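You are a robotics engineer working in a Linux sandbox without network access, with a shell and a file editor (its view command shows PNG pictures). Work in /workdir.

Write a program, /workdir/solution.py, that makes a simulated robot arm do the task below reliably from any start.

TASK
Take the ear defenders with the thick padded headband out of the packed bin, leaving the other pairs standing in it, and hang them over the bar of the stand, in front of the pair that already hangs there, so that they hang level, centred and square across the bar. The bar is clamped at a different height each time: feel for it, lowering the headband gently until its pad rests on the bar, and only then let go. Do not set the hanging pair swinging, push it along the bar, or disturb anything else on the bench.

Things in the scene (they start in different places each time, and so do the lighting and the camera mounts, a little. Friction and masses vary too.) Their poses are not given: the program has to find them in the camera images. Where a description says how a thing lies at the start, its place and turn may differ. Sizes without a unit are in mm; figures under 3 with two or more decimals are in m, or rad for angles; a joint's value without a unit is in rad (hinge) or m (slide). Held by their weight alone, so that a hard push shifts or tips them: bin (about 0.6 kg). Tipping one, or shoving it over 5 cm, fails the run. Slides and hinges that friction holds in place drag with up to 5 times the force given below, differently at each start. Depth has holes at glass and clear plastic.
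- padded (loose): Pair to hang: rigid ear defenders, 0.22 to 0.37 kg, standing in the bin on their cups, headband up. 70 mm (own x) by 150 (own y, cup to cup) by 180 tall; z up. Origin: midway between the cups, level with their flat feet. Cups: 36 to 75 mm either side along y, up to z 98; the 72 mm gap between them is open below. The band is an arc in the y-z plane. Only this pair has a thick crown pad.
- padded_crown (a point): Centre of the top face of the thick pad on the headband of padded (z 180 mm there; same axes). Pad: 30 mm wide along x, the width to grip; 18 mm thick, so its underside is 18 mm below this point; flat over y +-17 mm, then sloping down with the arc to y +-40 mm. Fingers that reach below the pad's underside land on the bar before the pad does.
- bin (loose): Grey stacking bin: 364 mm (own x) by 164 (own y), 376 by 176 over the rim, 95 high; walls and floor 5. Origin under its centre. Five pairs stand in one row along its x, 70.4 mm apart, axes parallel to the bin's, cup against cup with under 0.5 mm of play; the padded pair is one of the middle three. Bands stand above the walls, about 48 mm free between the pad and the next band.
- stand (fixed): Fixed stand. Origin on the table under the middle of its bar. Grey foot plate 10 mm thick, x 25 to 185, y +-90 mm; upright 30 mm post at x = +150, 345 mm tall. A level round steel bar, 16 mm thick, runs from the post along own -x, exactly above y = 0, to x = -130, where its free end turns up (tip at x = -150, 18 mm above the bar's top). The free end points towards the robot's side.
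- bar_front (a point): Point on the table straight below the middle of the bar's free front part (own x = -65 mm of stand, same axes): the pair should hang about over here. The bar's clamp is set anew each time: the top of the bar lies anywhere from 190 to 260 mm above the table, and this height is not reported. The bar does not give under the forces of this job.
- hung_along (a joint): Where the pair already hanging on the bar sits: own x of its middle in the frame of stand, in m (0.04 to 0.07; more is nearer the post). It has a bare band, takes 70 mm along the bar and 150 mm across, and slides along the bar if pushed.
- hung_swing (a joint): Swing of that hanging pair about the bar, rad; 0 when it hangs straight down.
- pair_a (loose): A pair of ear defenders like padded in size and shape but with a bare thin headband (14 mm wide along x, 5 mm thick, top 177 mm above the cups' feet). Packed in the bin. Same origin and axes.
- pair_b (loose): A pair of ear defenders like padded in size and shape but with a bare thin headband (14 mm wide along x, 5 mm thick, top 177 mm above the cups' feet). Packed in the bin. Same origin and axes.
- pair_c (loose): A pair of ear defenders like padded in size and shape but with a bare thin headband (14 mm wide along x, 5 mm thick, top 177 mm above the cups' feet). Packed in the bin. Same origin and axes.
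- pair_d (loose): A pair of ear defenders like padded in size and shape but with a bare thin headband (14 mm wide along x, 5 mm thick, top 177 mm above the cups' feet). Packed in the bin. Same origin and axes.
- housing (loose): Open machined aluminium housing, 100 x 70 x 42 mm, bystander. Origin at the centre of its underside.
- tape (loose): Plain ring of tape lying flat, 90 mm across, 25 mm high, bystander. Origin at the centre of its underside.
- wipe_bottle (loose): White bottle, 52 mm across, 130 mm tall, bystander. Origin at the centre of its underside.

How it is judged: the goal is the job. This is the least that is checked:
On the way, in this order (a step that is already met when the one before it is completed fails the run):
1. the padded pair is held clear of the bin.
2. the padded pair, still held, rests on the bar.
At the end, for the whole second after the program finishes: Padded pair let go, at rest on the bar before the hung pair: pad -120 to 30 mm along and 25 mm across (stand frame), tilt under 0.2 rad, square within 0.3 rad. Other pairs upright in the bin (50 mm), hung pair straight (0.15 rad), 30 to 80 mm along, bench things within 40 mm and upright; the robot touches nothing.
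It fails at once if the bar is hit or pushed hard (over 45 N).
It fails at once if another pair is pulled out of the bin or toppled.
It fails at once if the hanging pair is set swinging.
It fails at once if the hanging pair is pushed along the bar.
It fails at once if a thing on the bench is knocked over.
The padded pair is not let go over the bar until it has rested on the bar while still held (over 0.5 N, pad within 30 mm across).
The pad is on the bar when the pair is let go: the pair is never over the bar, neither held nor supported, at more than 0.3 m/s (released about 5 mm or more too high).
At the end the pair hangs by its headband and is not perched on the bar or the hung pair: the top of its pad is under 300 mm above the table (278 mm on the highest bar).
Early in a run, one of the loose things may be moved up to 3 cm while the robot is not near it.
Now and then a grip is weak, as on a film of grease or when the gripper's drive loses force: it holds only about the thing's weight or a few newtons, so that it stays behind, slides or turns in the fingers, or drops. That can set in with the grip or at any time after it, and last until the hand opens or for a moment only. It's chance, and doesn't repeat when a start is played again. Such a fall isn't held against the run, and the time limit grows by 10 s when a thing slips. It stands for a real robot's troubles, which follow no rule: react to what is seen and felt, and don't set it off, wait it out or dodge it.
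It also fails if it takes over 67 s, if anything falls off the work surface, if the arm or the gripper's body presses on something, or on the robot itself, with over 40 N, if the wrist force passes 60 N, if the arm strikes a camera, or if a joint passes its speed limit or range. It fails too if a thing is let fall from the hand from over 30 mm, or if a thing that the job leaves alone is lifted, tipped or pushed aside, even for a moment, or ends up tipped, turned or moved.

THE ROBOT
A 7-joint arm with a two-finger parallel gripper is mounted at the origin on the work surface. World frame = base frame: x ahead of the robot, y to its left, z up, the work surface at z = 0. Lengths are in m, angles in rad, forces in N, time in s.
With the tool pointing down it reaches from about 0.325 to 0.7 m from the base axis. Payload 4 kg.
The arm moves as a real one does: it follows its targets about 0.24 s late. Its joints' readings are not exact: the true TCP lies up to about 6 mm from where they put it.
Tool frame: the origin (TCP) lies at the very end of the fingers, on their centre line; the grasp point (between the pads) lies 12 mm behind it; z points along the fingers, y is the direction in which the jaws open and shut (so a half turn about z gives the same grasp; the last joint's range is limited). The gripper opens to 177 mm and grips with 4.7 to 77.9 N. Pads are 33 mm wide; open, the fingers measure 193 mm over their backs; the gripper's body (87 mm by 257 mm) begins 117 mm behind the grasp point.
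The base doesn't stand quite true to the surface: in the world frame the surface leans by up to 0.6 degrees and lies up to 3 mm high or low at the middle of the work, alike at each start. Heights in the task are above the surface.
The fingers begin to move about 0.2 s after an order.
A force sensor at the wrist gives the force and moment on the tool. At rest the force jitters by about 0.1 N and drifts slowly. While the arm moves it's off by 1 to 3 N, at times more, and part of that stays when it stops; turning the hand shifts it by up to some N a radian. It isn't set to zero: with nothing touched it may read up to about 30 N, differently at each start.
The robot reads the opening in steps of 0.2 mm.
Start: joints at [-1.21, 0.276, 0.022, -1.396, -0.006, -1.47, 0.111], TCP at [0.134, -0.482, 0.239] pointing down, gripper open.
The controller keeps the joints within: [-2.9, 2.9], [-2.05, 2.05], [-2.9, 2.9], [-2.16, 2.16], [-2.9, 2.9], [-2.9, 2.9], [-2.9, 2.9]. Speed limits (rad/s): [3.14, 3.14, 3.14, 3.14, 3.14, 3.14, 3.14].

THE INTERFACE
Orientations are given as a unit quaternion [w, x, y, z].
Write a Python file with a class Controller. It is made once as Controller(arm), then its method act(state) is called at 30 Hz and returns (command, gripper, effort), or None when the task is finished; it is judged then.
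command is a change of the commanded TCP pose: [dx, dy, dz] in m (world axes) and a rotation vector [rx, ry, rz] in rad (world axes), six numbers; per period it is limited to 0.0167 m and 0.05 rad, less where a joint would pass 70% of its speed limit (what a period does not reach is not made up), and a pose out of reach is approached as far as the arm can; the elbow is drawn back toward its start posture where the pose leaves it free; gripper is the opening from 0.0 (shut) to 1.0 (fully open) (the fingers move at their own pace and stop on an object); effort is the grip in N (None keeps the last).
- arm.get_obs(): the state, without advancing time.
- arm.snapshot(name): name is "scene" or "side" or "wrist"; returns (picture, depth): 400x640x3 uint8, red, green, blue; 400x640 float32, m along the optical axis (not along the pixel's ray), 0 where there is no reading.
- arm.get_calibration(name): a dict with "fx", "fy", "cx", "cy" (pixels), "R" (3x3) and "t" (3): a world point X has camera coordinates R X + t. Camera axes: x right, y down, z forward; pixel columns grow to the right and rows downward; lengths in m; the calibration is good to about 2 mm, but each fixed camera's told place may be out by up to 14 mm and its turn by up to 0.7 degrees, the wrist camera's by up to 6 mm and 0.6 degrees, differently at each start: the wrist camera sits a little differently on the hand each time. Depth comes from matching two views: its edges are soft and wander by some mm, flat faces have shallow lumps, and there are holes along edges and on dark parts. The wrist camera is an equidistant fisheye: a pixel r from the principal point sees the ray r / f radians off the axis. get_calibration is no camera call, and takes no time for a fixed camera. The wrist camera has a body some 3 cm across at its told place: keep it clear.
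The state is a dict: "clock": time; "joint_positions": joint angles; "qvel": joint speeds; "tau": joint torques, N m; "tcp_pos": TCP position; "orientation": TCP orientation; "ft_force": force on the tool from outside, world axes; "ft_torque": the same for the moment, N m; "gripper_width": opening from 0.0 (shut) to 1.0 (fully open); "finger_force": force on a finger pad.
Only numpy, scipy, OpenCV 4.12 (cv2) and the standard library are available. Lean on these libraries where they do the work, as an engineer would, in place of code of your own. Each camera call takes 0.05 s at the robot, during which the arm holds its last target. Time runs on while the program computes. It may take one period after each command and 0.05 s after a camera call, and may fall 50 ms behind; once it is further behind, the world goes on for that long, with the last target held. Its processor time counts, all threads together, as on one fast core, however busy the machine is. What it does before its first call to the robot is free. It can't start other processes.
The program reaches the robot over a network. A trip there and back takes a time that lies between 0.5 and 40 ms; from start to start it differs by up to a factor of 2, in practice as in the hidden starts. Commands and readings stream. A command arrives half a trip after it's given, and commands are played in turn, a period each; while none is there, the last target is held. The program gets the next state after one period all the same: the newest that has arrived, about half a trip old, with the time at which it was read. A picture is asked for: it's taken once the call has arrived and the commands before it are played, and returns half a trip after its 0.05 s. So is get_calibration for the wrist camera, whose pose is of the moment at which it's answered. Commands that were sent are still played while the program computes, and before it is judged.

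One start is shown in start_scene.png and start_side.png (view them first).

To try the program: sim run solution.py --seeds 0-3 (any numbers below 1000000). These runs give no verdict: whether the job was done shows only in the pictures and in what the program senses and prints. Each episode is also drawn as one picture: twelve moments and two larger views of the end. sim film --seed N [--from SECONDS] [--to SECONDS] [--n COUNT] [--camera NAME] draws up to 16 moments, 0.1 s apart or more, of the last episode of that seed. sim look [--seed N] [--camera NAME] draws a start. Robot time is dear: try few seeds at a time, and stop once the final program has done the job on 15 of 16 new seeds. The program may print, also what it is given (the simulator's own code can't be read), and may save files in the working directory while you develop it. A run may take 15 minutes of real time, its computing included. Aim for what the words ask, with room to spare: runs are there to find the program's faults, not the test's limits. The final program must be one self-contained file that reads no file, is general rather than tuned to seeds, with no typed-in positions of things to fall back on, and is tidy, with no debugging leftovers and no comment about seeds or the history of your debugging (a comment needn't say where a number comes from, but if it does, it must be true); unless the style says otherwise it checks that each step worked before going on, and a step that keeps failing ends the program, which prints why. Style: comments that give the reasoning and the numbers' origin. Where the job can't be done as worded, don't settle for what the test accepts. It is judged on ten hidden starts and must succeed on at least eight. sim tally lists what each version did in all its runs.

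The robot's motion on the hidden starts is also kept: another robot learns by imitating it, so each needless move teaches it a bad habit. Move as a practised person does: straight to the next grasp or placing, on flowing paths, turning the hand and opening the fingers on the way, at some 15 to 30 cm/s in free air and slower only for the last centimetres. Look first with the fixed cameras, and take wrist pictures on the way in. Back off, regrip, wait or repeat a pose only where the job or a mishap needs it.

View /workdir/start_scene.png

View /workdir/start_side.png

```bash
cd /workdir; ls -la; sim --help; sim run --help; sim look --help; sim film --help; nproc; python3 -c "import matplotlib; print(matplotlib.__version__)"
```

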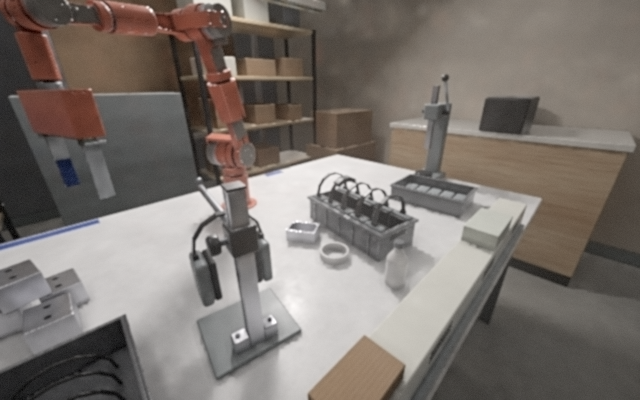

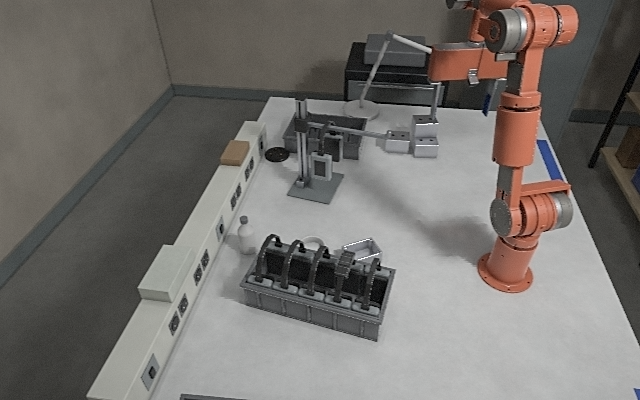

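```text
total 684
drwxr-xr-x  3 agent agent   4096 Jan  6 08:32 .
drwxr-xr-x 23 root  root    4096 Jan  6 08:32 ..
drwxr-xr-x  2 agent agent   4096 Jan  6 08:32 pics
-rw-r--r--  1 agent agent 327577 Jan  1  1970 start_scene.png
-rw-r--r--  1 agent agent 358374 Jan  1  1970 start_side.png
usage: sim [-h] {run,look,film,tally} ...

positional arguments:
  {run,look,film,tally}

options:
  -h, --help            show this help message and exit
usage: sim run [-h] [--seeds SEEDS] [--film] program

positional arguments:
  program

options:
  -h, --help     show this help message and exit
  --seeds SEEDS
  --film
usage: sim look [-h] [--seed SEED] [--camera CAMERA]

options:
  -h, --help       show this help message and exit
  --seed SEED
  --camera CAMERA
usage: sim film [-h] [--seed SEED] [--from START] [--to STOP] [--n N]
                [--camera CAMERA]

options:
  -h, --help       show this help message and exit
  --seed SEED
  --from START
  --to STOP
  --n N
  --camera CAMERA
4
Traceback (most recent call last):
  File "<string>", line 1, in <module>
    import matplotlib; print(matplotlib.__version__)
    ^^^^^^^^^^^^^^^^^
ModuleNotFoundError: No module named 'matplotlib'
```

```bash
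cd /workdir; mkdir -p data; cat > grab.py <<'E'
import numpy as np, pickle, os, time
class Controller:
    def __init__(s, arm):
        s.arm=arm
        d={}
        for n in ('scene','side','wrist'):
            d[n]=(arm.snapshot(n),arm.get_calibration(n))
        d['side2']=(arm.snapshot('side'),arm.get_calibration('side'))
        d['obs']=arm.get_obs()
        k=len(os.listdir('/workdir/data'))
        pickle.dump(d,open('/workdir/data/g%d_%d.pkl'%(k,os.getpid()),'wb'))
        print(k,os.getpid(),d['obs'],{n:d[n][1] for n in ('scene','side','wrist')})
    def act(s,st): return None
E
sim run grab.py --seeds 0-5; ls data pics
```

```text
seed 0: ran (1.67 s, 0.06 s of it while the program computed)
  peaks (forces smoothed over 0.04 s; joint_speed as a share of its limit): {'wrist_N': 0.02, 'joint_speed': 0.0}
  printed:
    3 812 {'clock': 0.3667, 'joint_positions': array([-1.21003771,  0.27978478,  0.02604236, -1.396224  , -0.00405107,
           -1.4718945 ,  0.11188939]), 'qvel': array([ 0.00127346,  0.0003553 , -0.0014493 ,  0.00108578,  0.0001011 ,
           -0.00074985,  0.00072854]), 'tau': array([ 3.08908102e-02, -2.12249836e+01, -8.31322290e-01,  1.54661617e+01,
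           -9.80182313e-01,  1.15224689e-01, -5.20748926e-03]), 'tcp_pos': array([ 0.13631103, -0.48032057,  0.236258  ]), 'orientation': array([-0.00294784,  0.79714826, -0.60377354, -0.0018647 ]), 'ft_force': array([ 2.92056508,  5.33146594, -9.18682132]), 'ft_torque': array([ 0.1749797 , -0.00438557,  0.04958068]), 'finger_force': 0.0, 'gripper_width': 1.0002198421645998} {'scene': {'fx': 265.408964324082, 'fy': 265.408964324082, 'cx': 319.32547306625696, 'cy': 200.40213140593306, 'R': array([[ 0.70438896,  0.7098068 ,  0.00323989],
           [ 0.32667633, -0.32012381, -0.88927123],
           [-0.63017361,  0.62745123, -0.45736876]]), 't': array([-0.3570709 , -0.03834581,  1.18681037])}, 'side': {'fx': 442.1898759621984, 'fy': 442.1898759621984, 'cx': 320.03721712255947, 'cy': 203.53484899985713, 'R': array([[-0.97927457, -0.20093578,  0.02541912],
           [-0.14770372,  0.62263292, -0.7684477 ],
           [ 0.13858185, -0.75627578, -0.63940754]]), 't': array([0.52640665, 0.22417431, 1.24388838])}, 'wrist': {'fx': 309.70691628693146, 'fy': 309.70691628693146, 'cx': 316.89347937833253, 'cy': 196.2928003433009, 'R': array([[-0.9626389 , -0.27078635, -0.00104783],
           [-0.26540463,  0.94272511,  0.20206372],
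           [-0.05372828,  0.1947925 , -0.97937182]]), 't': array([0.00401197, 0.46286733, 0.56469531])}}
seed 1: ran (1.63 s, 0.05 s of it while the program computed)
  peaks (forces smoothed over 0.04 s; joint_speed as a share of its limit): {'wrist_N': 0.02, 'joint_speed': 0.0}
  printed:
    2 809 {'clock': 0.325, 'joint_positions': array([-1.21003706,  0.27978987,  0.02604548, -1.39622646, -0.00405483,
           -1.47189506,  0.11189152]), 'qvel': array([-0.00014231,  0.00113636, -0.00105106,  0.00111914,  0.00208713,
           -0.00063138, -0.00228973]), 'tau': array([  0.05891047, -21.2194267 ,  -0.8323844 ,  15.4437703 ,
            -0.94286167,   0.0704538 ,  -0.03693736]), 'tcp_pos': array([ 0.13631104, -0.48031965,  0.23625465]), 'orientation': array([-0.00294872,  0.79714883, -0.60377277, -0.00186889]), 'ft_force': array([ 0.72080398, -5.33821608, -2.37398084]), 'ft_torque': array([ 0.00933035, -0.00575933,  0.00474815]), 'finger_force': 0.0, 'gripper_width': 1.0002198421645998} {'scene': {'fx': 265.408964324082, 'fy': 265.408964324082, 'cx': 319.32547306625696, 'cy': 200.40213140593306, 'R': array([[ 0.71893597,  0.69498596,  0.01120635],
           [ 0.2942512 , -0.2897058 , -0.91076165],
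           [-0.62972001,  0.65807679, -0.41278038]]), 't': array([-0.37400991, -0.02852912,  1.17612935])}, 'side': {'fx': 442.1898759621984, 'fy': 442.1898759621984, 'cx': 320.03721712255947, 'cy': 203.53484899985713, 'R': array([[-0.98582594, -0.16753932, -0.00881958],
           [-0.10070611,  0.63297703, -0.76759257],
           [ 0.13418453, -0.75582449, -0.64087741]]), 't': array([0.53352366, 0.19965496, 1.26659415])}, 'wrist': {'fx': 309.70691628693146, 'fy': 309.70691628693146, 'cx': 316.89347937833253, 'cy': 196.2928003433009, 'R': array([[-0.96263819, -0.27078889, -0.00104851],
           [-0.26540697,  0.94272336,  0.20206881],
           [-0.05372954,  0.19479744, -0.97937077]]), 't': array([0.00401278, 0.46286352, 0.56469712])}}
seed 2: ran (1.67 s, 0.09 s of it while the program computed)
  peaks (forces smoothed over 0.04 s; joint_speed as a share of its limit): {'wrist_N': 0.02, 'joint_speed': 0.0}
  printed:
    0 810 {'clock': 0.3583, 'joint_positions': array([-1.21003079,  0.27978836,  0.02602948, -1.39621908, -0.00405001,
           -1.47189145,  0.11189052]), 'qvel': array([ 0.00011304, -0.00067974, -0.00222353, -0.00123849,  0.00031327,
           -0.00357545, -0.00074629]), 'tau': array([ 7.93258276e-02, -2.12467370e+01, -8.31059895e-01,  1.54204811e+01,
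           -1.00281322e+00,  6.67124311e-02, -1.02215736e-02]), 'tcp_pos': array([ 0.13630973, -0.48032345,  0.23625836]), 'orientation': array([-0.00294571,  0.79714623, -0.60377623, -0.00186347]), 'ft_force': array([-0.21625249, -1.98762223, -7.91096203]), 'ft_torque': array([ 0.0367599 , -0.12201049,  0.02477232]), 'finger_force': 0.0, 'gripper_width': 1.0002198421645998} {'scene': {'fx': 265.408964324082, 'fy': 265.408964324082, 'cx': 319.32547306625696, 'cy': 200.40213140593306, 'R': array([[ 0.68993729,  0.72365009, -0.01780689],
           [ 0.31742271, -0.32456008, -0.89101267],
           [-0.65056081,  0.60909055, -0.45362907]]), 't': array([-0.34580829, -0.05124635,  1.18927872])}, 'side': {'fx': 442.1898759621984, 'fy': 442.1898759621984, 'cx': 320.03721712255947, 'cy': 203.53484899985713, 'R': array([[-0.97874696, -0.20506092,  0.00209862],
           [-0.13383875,  0.6309861 , -0.76416211],
           [ 0.15537559, -0.74820222, -0.64502082]]), 't': array([0.55520435, 0.22267749, 1.27735742])}, 'wrist': {'fx': 309.70691628693146, 'fy': 309.70691628693146, 'cx': 316.89347937833253, 'cy': 196.2928003433009, 'R': array([[-0.9626389 , -0.27078635, -0.00104783],
           [-0.26540463,  0.94272511,  0.20206372],
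           [-0.05372828,  0.1947925 , -0.97937182]]), 't': array([0.00401664, 0.46286395, 0.56469783])}}
seed 3: ran (1.67 s, 0.08 s of it while the program computed)
  peaks (forces smoothed over 0.04 s; joint_speed as a share of its limit): {'wrist_N': 0.02, 'joint_speed': 0.0}
  printed:
    1 811 {'clock': 0.3667, 'joint_positions': array([-1.21003504,  0.27978166,  0.0260404 , -1.39622174, -0.00405369,
           -1.47189071,  0.11188504]), 'qvel': array([ 5.84694882e-04,  2.04886550e-05,  1.27856004e-03,  1.79036287e-03,
            1.80376843e-03, -8.04994001e-04, -6.38228243e-04]), 'tau': array([ 5.05192631e-02, -2.12707096e+01, -8.18067778e-01,  1.54815469e+01,
           -9.78507516e-01,  7.13390991e-02, -1.44745276e-02]), 'tcp_pos': array([ 0.13631135, -0.48032299,  0.23626057]), 'orientation': array([-0.00294411,  0.7971499 , -0.6037714 , -0.00186158]), 'ft_force': array([2.54015641, 0.19472365, 0.51353146]), 'ft_torque': array([-0.00386162, -0.02096188,  0.02522591]), 'finger_force': 0.0, 'gripper_width': 1.0002198421645998} {'scene': {'fx': 265.408964324082, 'fy': 265.408964324082, 'cx': 319.32547306625696, 'cy': 200.40213140593306, 'R': array([[ 0.69530638,  0.71868647, -0.00622798],
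           [ 0.32576926, -0.32287193, -0.88861021],
           [-0.64064298,  0.61582747, -0.45862087]]), 't': array([-0.3508746 , -0.06360623,  1.1952093 ])}, 'side': {'fx': 442.1898759621984, 'fy': 442.1898759621984, 'cx': 320.03721712255947, 'cy': 203.53484899985713, 'R': array([[-0.98156956, -0.19072926,  0.01198141],
           [-0.12567563,  0.59700385, -0.79233329],
           [ 0.14396819, -0.77923601, -0.60997082]]), 't': array([0.51656236, 0.24430353, 1.26501233])}, 'wrist': {'fx': 309.70691628693146, 'fy': 309.70691628693146, 'cx': 316.89347937833253, 'cy': 196.2928003433009, 'R': array([[-0.96263854, -0.27078764, -0.00104826],
           [-0.26540605,  0.942725  ,  0.20206236],
           [-0.05372778,  0.19479123, -0.9793721 ]]), 't': array([0.0040137 , 0.46286724, 0.56469656])}}
seed 4: ran (1.62 s)
  peaks (forces smoothed over 0.04 s; joint_speed as a share of its limit): {'wrist_N': 0.02, 'joint_speed': 0.0}
  printed:
    5 1513 {'clock': 0.3083, 'joint_positions': array([-1.21003452,  0.27978425,  0.02603637, -1.39622895, -0.00405415,
           -1.47189114,  0.11188334]), 'qvel': array([-0.0006151 , -0.00098505,  0.00216868,  0.00128193, -0.00266256,
            0.00094137, -0.00067609]), 'tau': array([ 4.48813896e-02, -2.12455781e+01, -8.41570586e-01,  1.54697601e+01,
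           -9.79732163e-01,  7.33657289e-02,  1.38813309e-02]), 'tcp_pos': array([ 0.13630828, -0.48032027,  0.23625675]), 'orientation': array([-0.00294609,  0.79714941, -0.60377202, -0.00186637]), 'ft_force': array([-6.65459171, -0.76790108, -1.98996158]), 'ft_torque': array([-0.03422334,  0.17729246,  0.05199278]), 'finger_force': 0.0, 'gripper_width': 1.0002198421645998} {'scene': {'fx': 265.408964324082, 'fy': 265.408964324082, 'cx': 319.32547306625696, 'cy': 200.40213140593306, 'R': array([[ 0.6851628 ,  0.72825924, -0.01379911],
           [ 0.30210699, -0.30136543, -0.9043839 ],
           [-0.66278451,  0.6154814 , -0.42649659]]), 't': array([-0.34604948, -0.00686139,  1.18888075])}, 'side': {'fx': 442.1898759621984, 'fy': 442.1898759621984, 'cx': 320.03721712255947, 'cy': 203.53484899985713, 'R': array([[-0.98761617, -0.156305  ,  0.01352979],
           [-0.11219139,  0.64332932, -0.75732455],
           [ 0.1096695 , -0.74946389, -0.65289852]]), 't': array([0.51246563, 0.21648758, 1.26694171])}, 'wrist': {'fx': 309.70691628693146, 'fy': 309.70691628693146, 'cx': 316.89347937833253, 'cy': 196.2928003433009, 'R': array([[-0.96263782, -0.27079019, -0.00104885],
           [-0.26540802,  0.94272195,  0.20207404],
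           [-0.0537309 ,  0.19480249, -0.97936969]]), 't': array([0.00401208, 0.46286068, 0.5646977 ])}}
seed 5: ran (1.58 s)
  peaks (forces smoothed over 0.04 s; joint_speed as a share of its limit): {'wrist_N': 0.02, 'joint_speed': 0.0}
  printed:
    4 1514 {'clock': 0.275, 'joint_positions': array([-1.21003534,  0.27978926,  0.02604178, -1.39623355, -0.00405841,
           -1.47189376,  0.11188519]), 'qvel': array([ 0.00145266,  0.00179022,  0.00121344,  0.00066898,  0.0012083 ,
            0.00077133, -0.00221547]), 'tau': array([ 3.25533889e-02, -2.12276412e+01, -8.41388212e-01,  1.54135135e+01,
           -9.81133014e-01,  1.01642686e-01, -1.60412924e-02]), 'tcp_pos': array([ 0.13630787, -0.48031787,  0.23625262]), 'orientation': array([-0.00294808,  0.7971503 , -0.60377082, -0.00187229]), 'ft_force': array([ 1.06989682, -6.47673355, -1.28094506]), 'ft_torque': array([-0.43348356, -0.02715579, -0.21209288]), 'finger_force': 0.0, 'gripper_width': 1.0002198421645998} {'scene': {'fx': 265.408964324082, 'fy': 265.408964324082, 'cx': 319.32547306625696, 'cy': 200.40213140593306, 'R': array([[ 0.70937734,  0.70469267,  0.0138574 ],
           [ 0.31742063, -0.30185322, -0.89895983],
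           [-0.6293075 ,  0.64210036, -0.43781182]]), 't': array([-0.37201855, -0.03593802,  1.18650202])}, 'side': {'fx': 442.1898759621984, 'fy': 442.1898759621984, 'cx': 320.03721712255947, 'cy': 203.53484899985713, 'R': array([[-0.98352896, -0.17977328, -0.01877099],
           [-0.09958115,  0.6255952 , -0.77376627],
           [ 0.15084554, -0.75915229, -0.63319303]]), 't': array([0.53204541, 0.22021552, 1.26233067])}, 'wrist': {'fx': 309.70691628693146, 'fy': 309.70691628693146, 'cx': 316.89347937833253, 'cy': 196.2928003433009, 'R': array([[-0.96263878, -0.27078678, -0.00104623],
           [-0.2654039 ,  0.94272201,  0.20207915],
           [-0.05373406,  0.1948069 , -0.97936863]]), 't': array([0.00401524, 0.46285352, 0.56469607])}}
6 run
data:
g0_810.pkl
g1_811.pkl
g2_809.pkl
g3_812.pkl
g4_1514.pkl
g5_1513.pkl

pics:
```

```bash
cd /workdir; cat > viz.py <<'E'
import numpy as np, pickle, glob, cv2
def cloud(dep,c,fish=False):
    v,u=np.mgrid[:400,:640]
    x=(u-c['cx'])/c['fx']; y=(v-c['cy'])/c['fy']
    if fish:
        r=np.hypot(x,y)+1e-9; k=np.tan(np.minimum(r,1.5))/r; x=x*k;y=y*k
    P=np.stack([x*dep,y*dep,dep],-1)
    return (P-c['t'])@c['R']
def top(P,ok,res=0.002,x0=0.1,x1=0.9,y0=-0.55,y1=0.55,z0=0,z1=.36):
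    p=P[ok]; p=p[(p[:,0]>x0)&(p[:,0]<x1)&(p[:,1]>y0)&(p[:,1]<y1)&(p[:,2]<z1+.05)]
    p=p[np.argsort(p[:,2])]
    im=np.zeros((int((x1-x0)/res)+1,int((y1-y0)/res)+1,3),np.uint8)
    col=cv2.applyColorMap(np.clip((p[:,2]-z0)/(z1-z0)*255,0,255).astype(np.uint8)[:,None],cv2.COLORMAP_TURBO)[:,0]
    im[((x1-p[:,0])/res).astype(int),((y1-p[:,1])/res).astype(int)]=col
    return im
if __name__=='__main__':
  rows=[]
  for f in sorted(glob.glob('data/g*.pkl')):
    d=pickle.load(open(f,'rb'))
    r=[]
    for n in('scene','side'):
        (im,dep),c=d[n]
        r.append(top(cloud(dep,c),dep>0))
    rows.append(np.hstack(r))
  cv2.imwrite('pics/a.png',np.vstack(rows[:3]));cv2.imwrite('pics/b.png',np.vstack(rows[3:]))
  r=[]
  for n in('scene','side','wrist'):
    (im,dep),c=d[n]
    r.append(np.hstack([im[...,::-1],cv2.applyColorMap(np.clip(dep/1.6*255,0,255).astype(np.uint8),cv2.COLORMAP_TURBO)]))
    print(n,-c['R'].T@c['t'])
  cv2.imwrite('pics/c.png',np.vstack(r))
E
python3 viz.py
```

View /workdir/pics/a.png

View /workdir/pics/b.png

View /workdir/pics/c.png

```text
scene [ 1.02714485 -0.48178805  0.49607308]
side [0.39146251 0.8903552  0.98420217]
wrist [ 0.15705083 -0.545267    0.45951989]
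```

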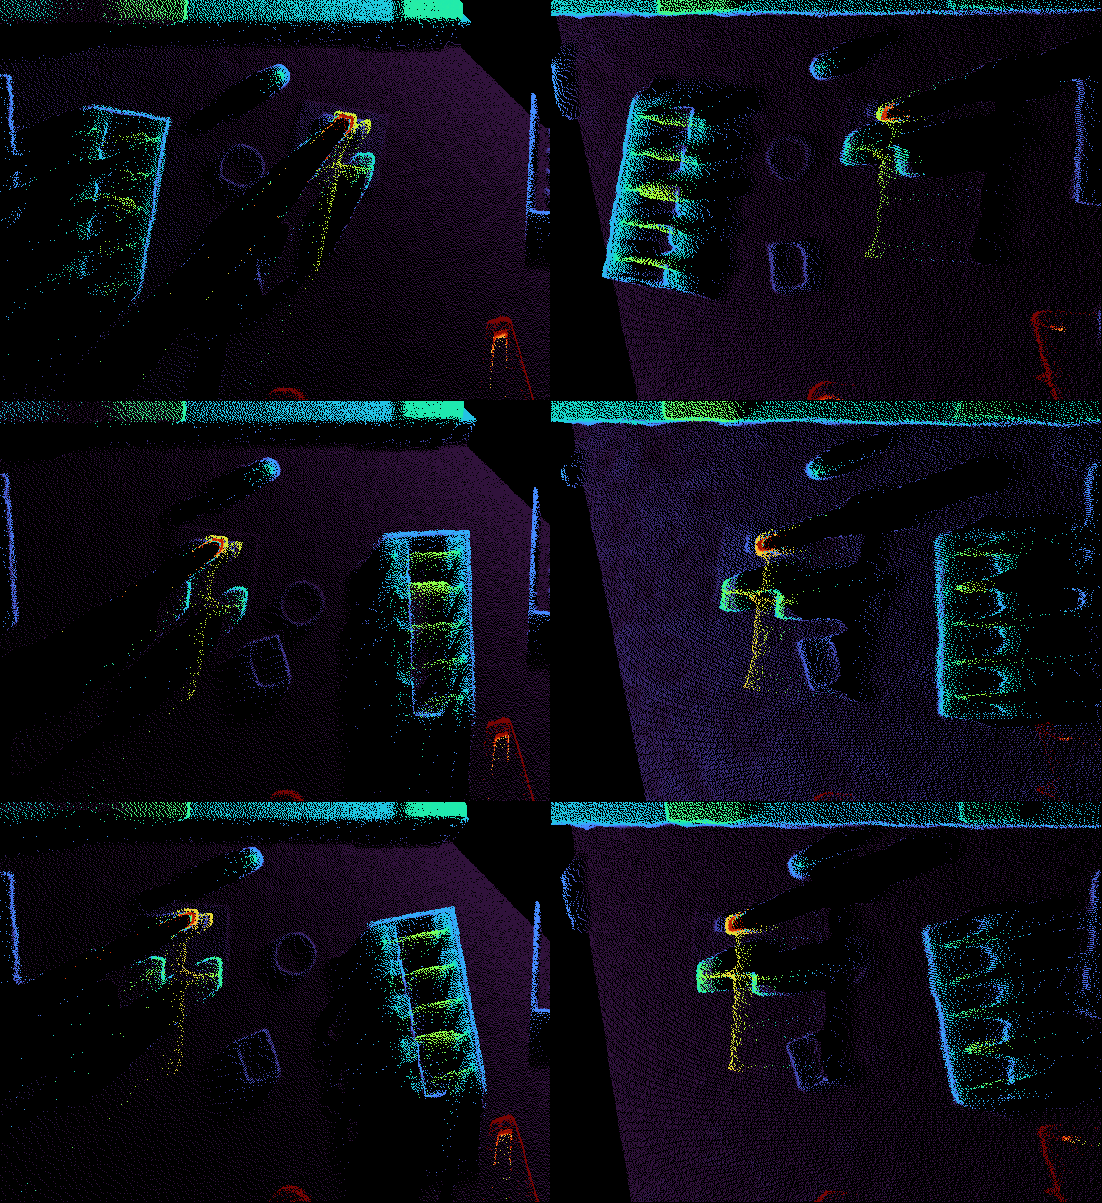

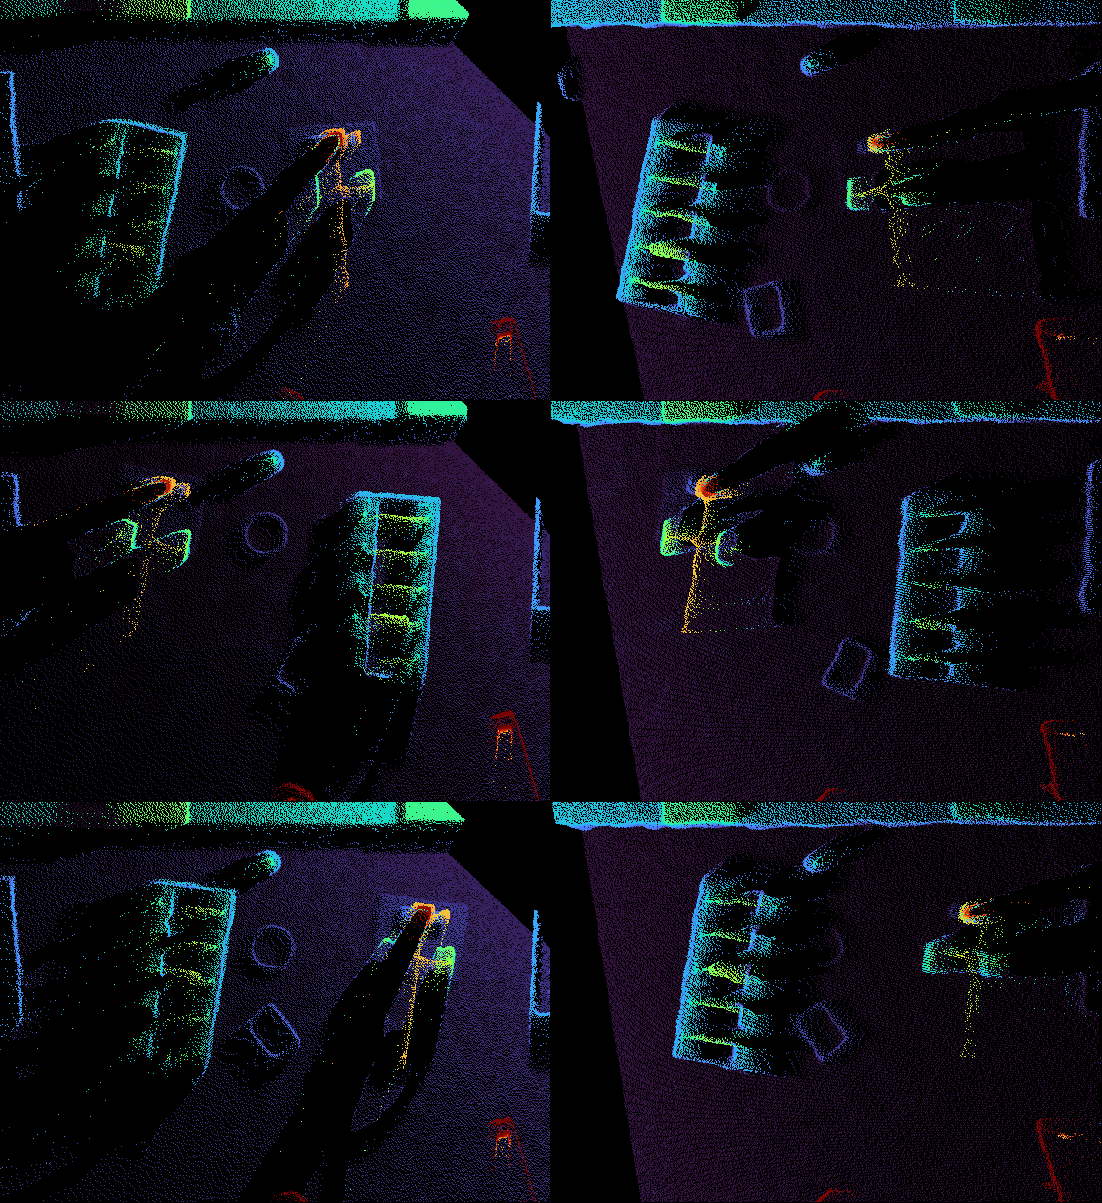

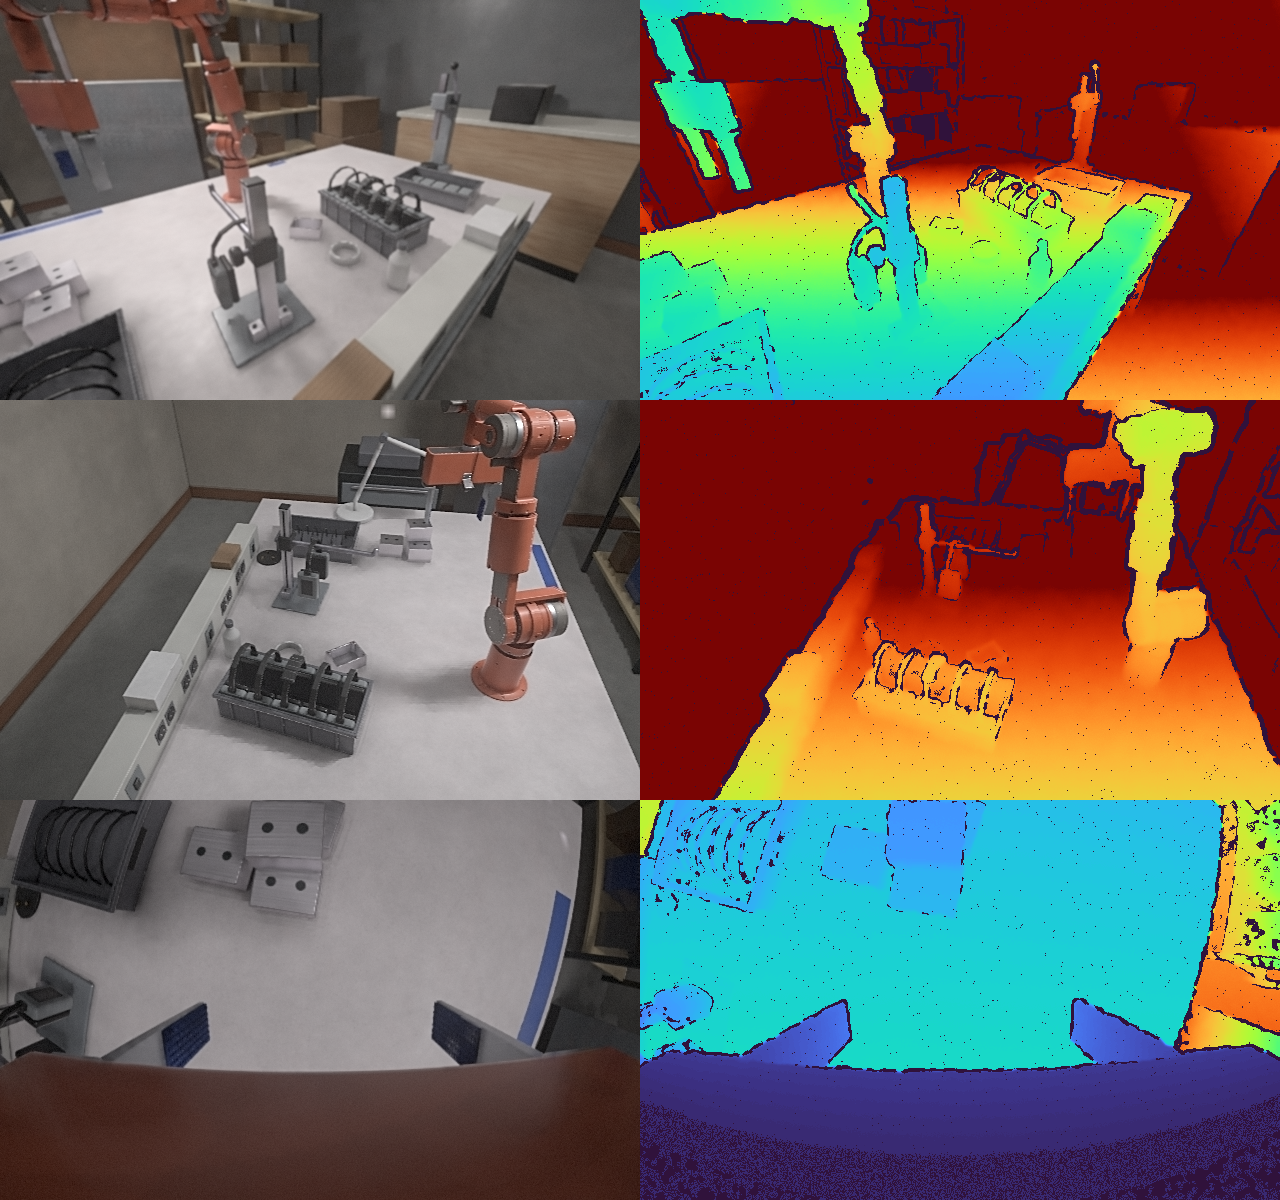

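```bash
cd /workdir; cat > coarse.py <<'E'
import numpy as np, cv2
from scipy.spatial.transform import Rotation as Rot
PITCH=0.0704
def rays(cal, fisheye):
    v,u=np.mgrid[:400,:640].astype(np.float32)
    x=(u-cal['cx'])/cal['fx']; y=(v-cal['cy'])/cal['fy']
    if fisheye:
        r=np.hypot(x,y)+1e-9; k=np.tan(np.minimum(r,1.4))/r; x=x*k;y=y*k
    return np.dstack([x,y,np.ones_like(x)]).astype(np.float32)
def bench_cloud(depth,cal,hand):
    ok=depth>0
    P=((rays(cal,False)*depth[...,None])[ok]-cal['t'])@cal['R']
    r=np.hypot(P[:,0],P[:,1])
    P=P[(r>0.2)&(r<0.9)&(P[:,0]>0.1)&(P[:,2]>-0.05)&(P[:,2]<0.38)]
    T=P[P[:,2]<0.05][::15]
    A=np.c_[T[:,:2],np.ones(len(T))]; c=np.array([0,0,np.median(T[:,2])])
    for tol in (0.02,0.01,0.005,0.004):
        k=np.abs(A@c-T[:,2])<tol
        c=np.linalg.lstsq(A[k],T[k,2],rcond=None)[0]
    P[:,2]-=P[:,:2]@c[:2]+c[2]
    P=P[P[:,2]>0.05]
    return P[(np.hypot(*(P[:,:2]-hand[:2]).T)>0.15)|(P[:,2]<hand[2]-0.04)],c
CELL=0.005
def search(layers, yaws, lo, hi):
    size=np.ceil((hi-lo)/CELL).astype(int)
    n=int(0.22/CELL); g=np.arange(-n,n+1)*CELL
    gx,gy=np.meshgrid(g,g,indexing='ij')
    maps=[]
    for pts,_ in layers:
        H=np.histogram2d(pts[:,0],pts[:,1],size,[[lo[i],lo[i]+size[i]*CELL] for i in (0,1)])[0]
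        maps.append(np.pad((H>0).astype(np.float32),n))
    best=(-1e9,)
    for a in yaws:
        c,s=np.cos(a),np.sin(a)
        x,y=c*gx+s*gy,c*gy-s*gx
        S=sum(cv2.matchTemplate(m,f(x,y).astype(np.float32),cv2.TM_CCORR) for m,(_,f) in zip(maps,layers))
        i=np.unravel_index(S.argmax(),S.shape)
        if S[i]>best[0]: best=(S[i],lo+(np.array(i)+.5)*CELL,a)
    return best
def find_bin(P):
    def bands(x,y):
        d=np.abs(x-np.clip(np.round(x/PITCH),-2,2)*PITCH)
        return np.where((np.abs(x)<0.2)&(np.abs(y)<0.05),np.where(d<0.013,1,np.where(d>0.022,-1,0)),0)
    def rim(x,y):
        d=np.maximum(np.abs(x)-0.188,np.abs(y)-0.088)
        return np.where(d>0.03,0,np.where(d>0.005,-.5,np.where(d>-0.02,.5,0)))
    z=P[:,2]
    return search([(P[(z>0.15)&(z<0.195)],bands),(P[(z>0.075)&(z<0.105)],rim)],np.radians(np.arange(-90,90,4)),np.array([0.2,-0.6]),np.array([0.75,0.6]))
def find_stand(P):
    z=P[:,2]
    post=lambda x,y: 3.*((np.abs(x-0.15)<0.022)&(np.abs(y)<0.022))
    bar=lambda x,y: np.where((x>-0.15)&(x<0.12),np.where(np.abs(y)<0.011,1,np.where((np.abs(y)<0.04)&(x<0),-.5,0)),0)
    return search([(P[(z>0.3)&(z<0.355)],post),(P[(z>0.17)&(z<0.28)],bar)],np.radians(np.arange(-90,90,3)),np.array([0.2,-0.6]),np.array([0.75,0.6]))
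def local(P,xy,a):
    c,s=np.cos(a),np.sin(a); d=P[:,:2]-xy
    return np.c_[d[:,0]*c+d[:,1]*s,d[:,1]*c-d[:,0]*s,P[:,2]]
if __name__=='__main__':
    import glob,pickle,time
    for f in sorted(glob.glob('data/g*.pkl')):
        d=pickle.load(open(f,'rb'));print(f)
        for n in('scene','side'):
            (im,dep),c=d[n]; t=time.process_time()
            P,pl=bench_cloud(dep,c,d['obs']['tcp_pos']);t1=time.process_time()
            b=find_bin(P);s=find_stand(P)
            L=local(P,*b[1:]);L=L[(L[:,2]>0.15)&(L[:,2]<0.195)&(abs(L[:,1])<0.04)]
            cnt=[(abs(L[:,0]-k*PITCH)<0.025).sum() for k in range(-2,3)]
            L=local(P,*s[1:]);L=L[(L[:,2]>0.16)&(L[:,0]>-.12)&(L[:,0]<0)&(abs(L[:,1])<0.012)]
            print(n,np.round(pl,4),'bin %.0f'%b[0],b[1].round(3),np.degrees(b[2]).round(),np.array(cnt),'stand %.0f'%s[0],s[1].round(3),np.degrees(s[2]).round(),np.percentile(L[:,2],[50,90]).round(3),round(t1-t,3),round(time.process_time()-t1,3))
E
python3 coarse.py
```

```text
data/g0_810.pkl
scene [-0.0052  0.0159  0.0028] bin 286 [0.492 0.328] -10.0 [ 5 11 75 16 33] stand 233 [ 0.502 -0.112] -9.0 [0.199 0.202] 0.302 0.476
side [ 0.0032  0.0095 -0.007 ] bin 604 [0.518 0.328] -10.0 [181 142 372 139 123] stand 198 [ 0.532 -0.112] -9.0 [0.187 0.189] 0.046 0.501
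data/g1_811.pkl
scene [-0.0026  0.0006 -0.0079] bin 480 [ 0.448 -0.308] 2.0 [ 39  48 109 400 157] stand 168 [0.458 0.143] -9.0 [0.21  0.211] 0.041 0.506
side [-0.0021 -0.0074  0.0107] bin 366 [ 0.458 -0.312] 2.0 [22 25 24 77 36] stand 261 [0.473 0.133] -6.0 [0.205 0.211] 0.044 0.508
data/g2_809.pkl
scene [-0.0032  0.0106 -0.0029] bin 534 [ 0.488 -0.308] 10.0 [ 65 295 125 150 179] stand 173 [0.508 0.188] -3.0 [0.218 0.223] 0.042 0.502
side [-0.0111  0.0024 -0.0004] bin 334 [ 0.483 -0.312] 10.0 [ 25 105  26  17  15] stand 271 [0.508 0.178] 0.0 [0.214 0.219] 0.252 0.487
data/g3_812.pkl
scene [-0.0137  0.0136  0.0219] bin 256 [0.468 0.293] -10.0 [ 1 77 12 22 26] stand 239 [ 0.462 -0.132] 3.0 [0.233 0.236] 0.049 0.49
side [-0.0154  0.0093 -0.0028] bin 598 [0.468 0.293] -10.0 [154 338 142 133 120] stand 190 [ 0.478 -0.132] 6.0 [0.223 0.226] 0.039 0.498
data/g4_1514.pkl
scene [-0.0106  0.      0.0093] bin 510 [ 0.522 -0.227] -6.0 [ 39 250 117 139 171] stand 184 [0.578 0.258] -12.0 [0.23  0.232] 0.045 0.497
side [-0.0026  0.0105 -0.004 ] bin 338 [ 0.522 -0.227] -6.0 [ 37 107  34  16   9] stand 277 [0.582 0.253] -12.0 [0.232 0.236] 0.049 0.495
data/g5_1513.pkl
scene [-0.0119  0.0055  0.0178] bin 332 [0.548 0.192] -10.0 [  7  18 115  37  59] stand 285 [ 0.522 -0.277] -6.0 [0.223 0.225] 0.079 0.484
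side [-0.0111  0.0105 -0.0027] bin 559 [0.558 0.192] -10.0 [125 124 303 103  85] stand 193 [ 0.542 -0.298] 0.0 [0.202 0.208] 0.038 0.497
```

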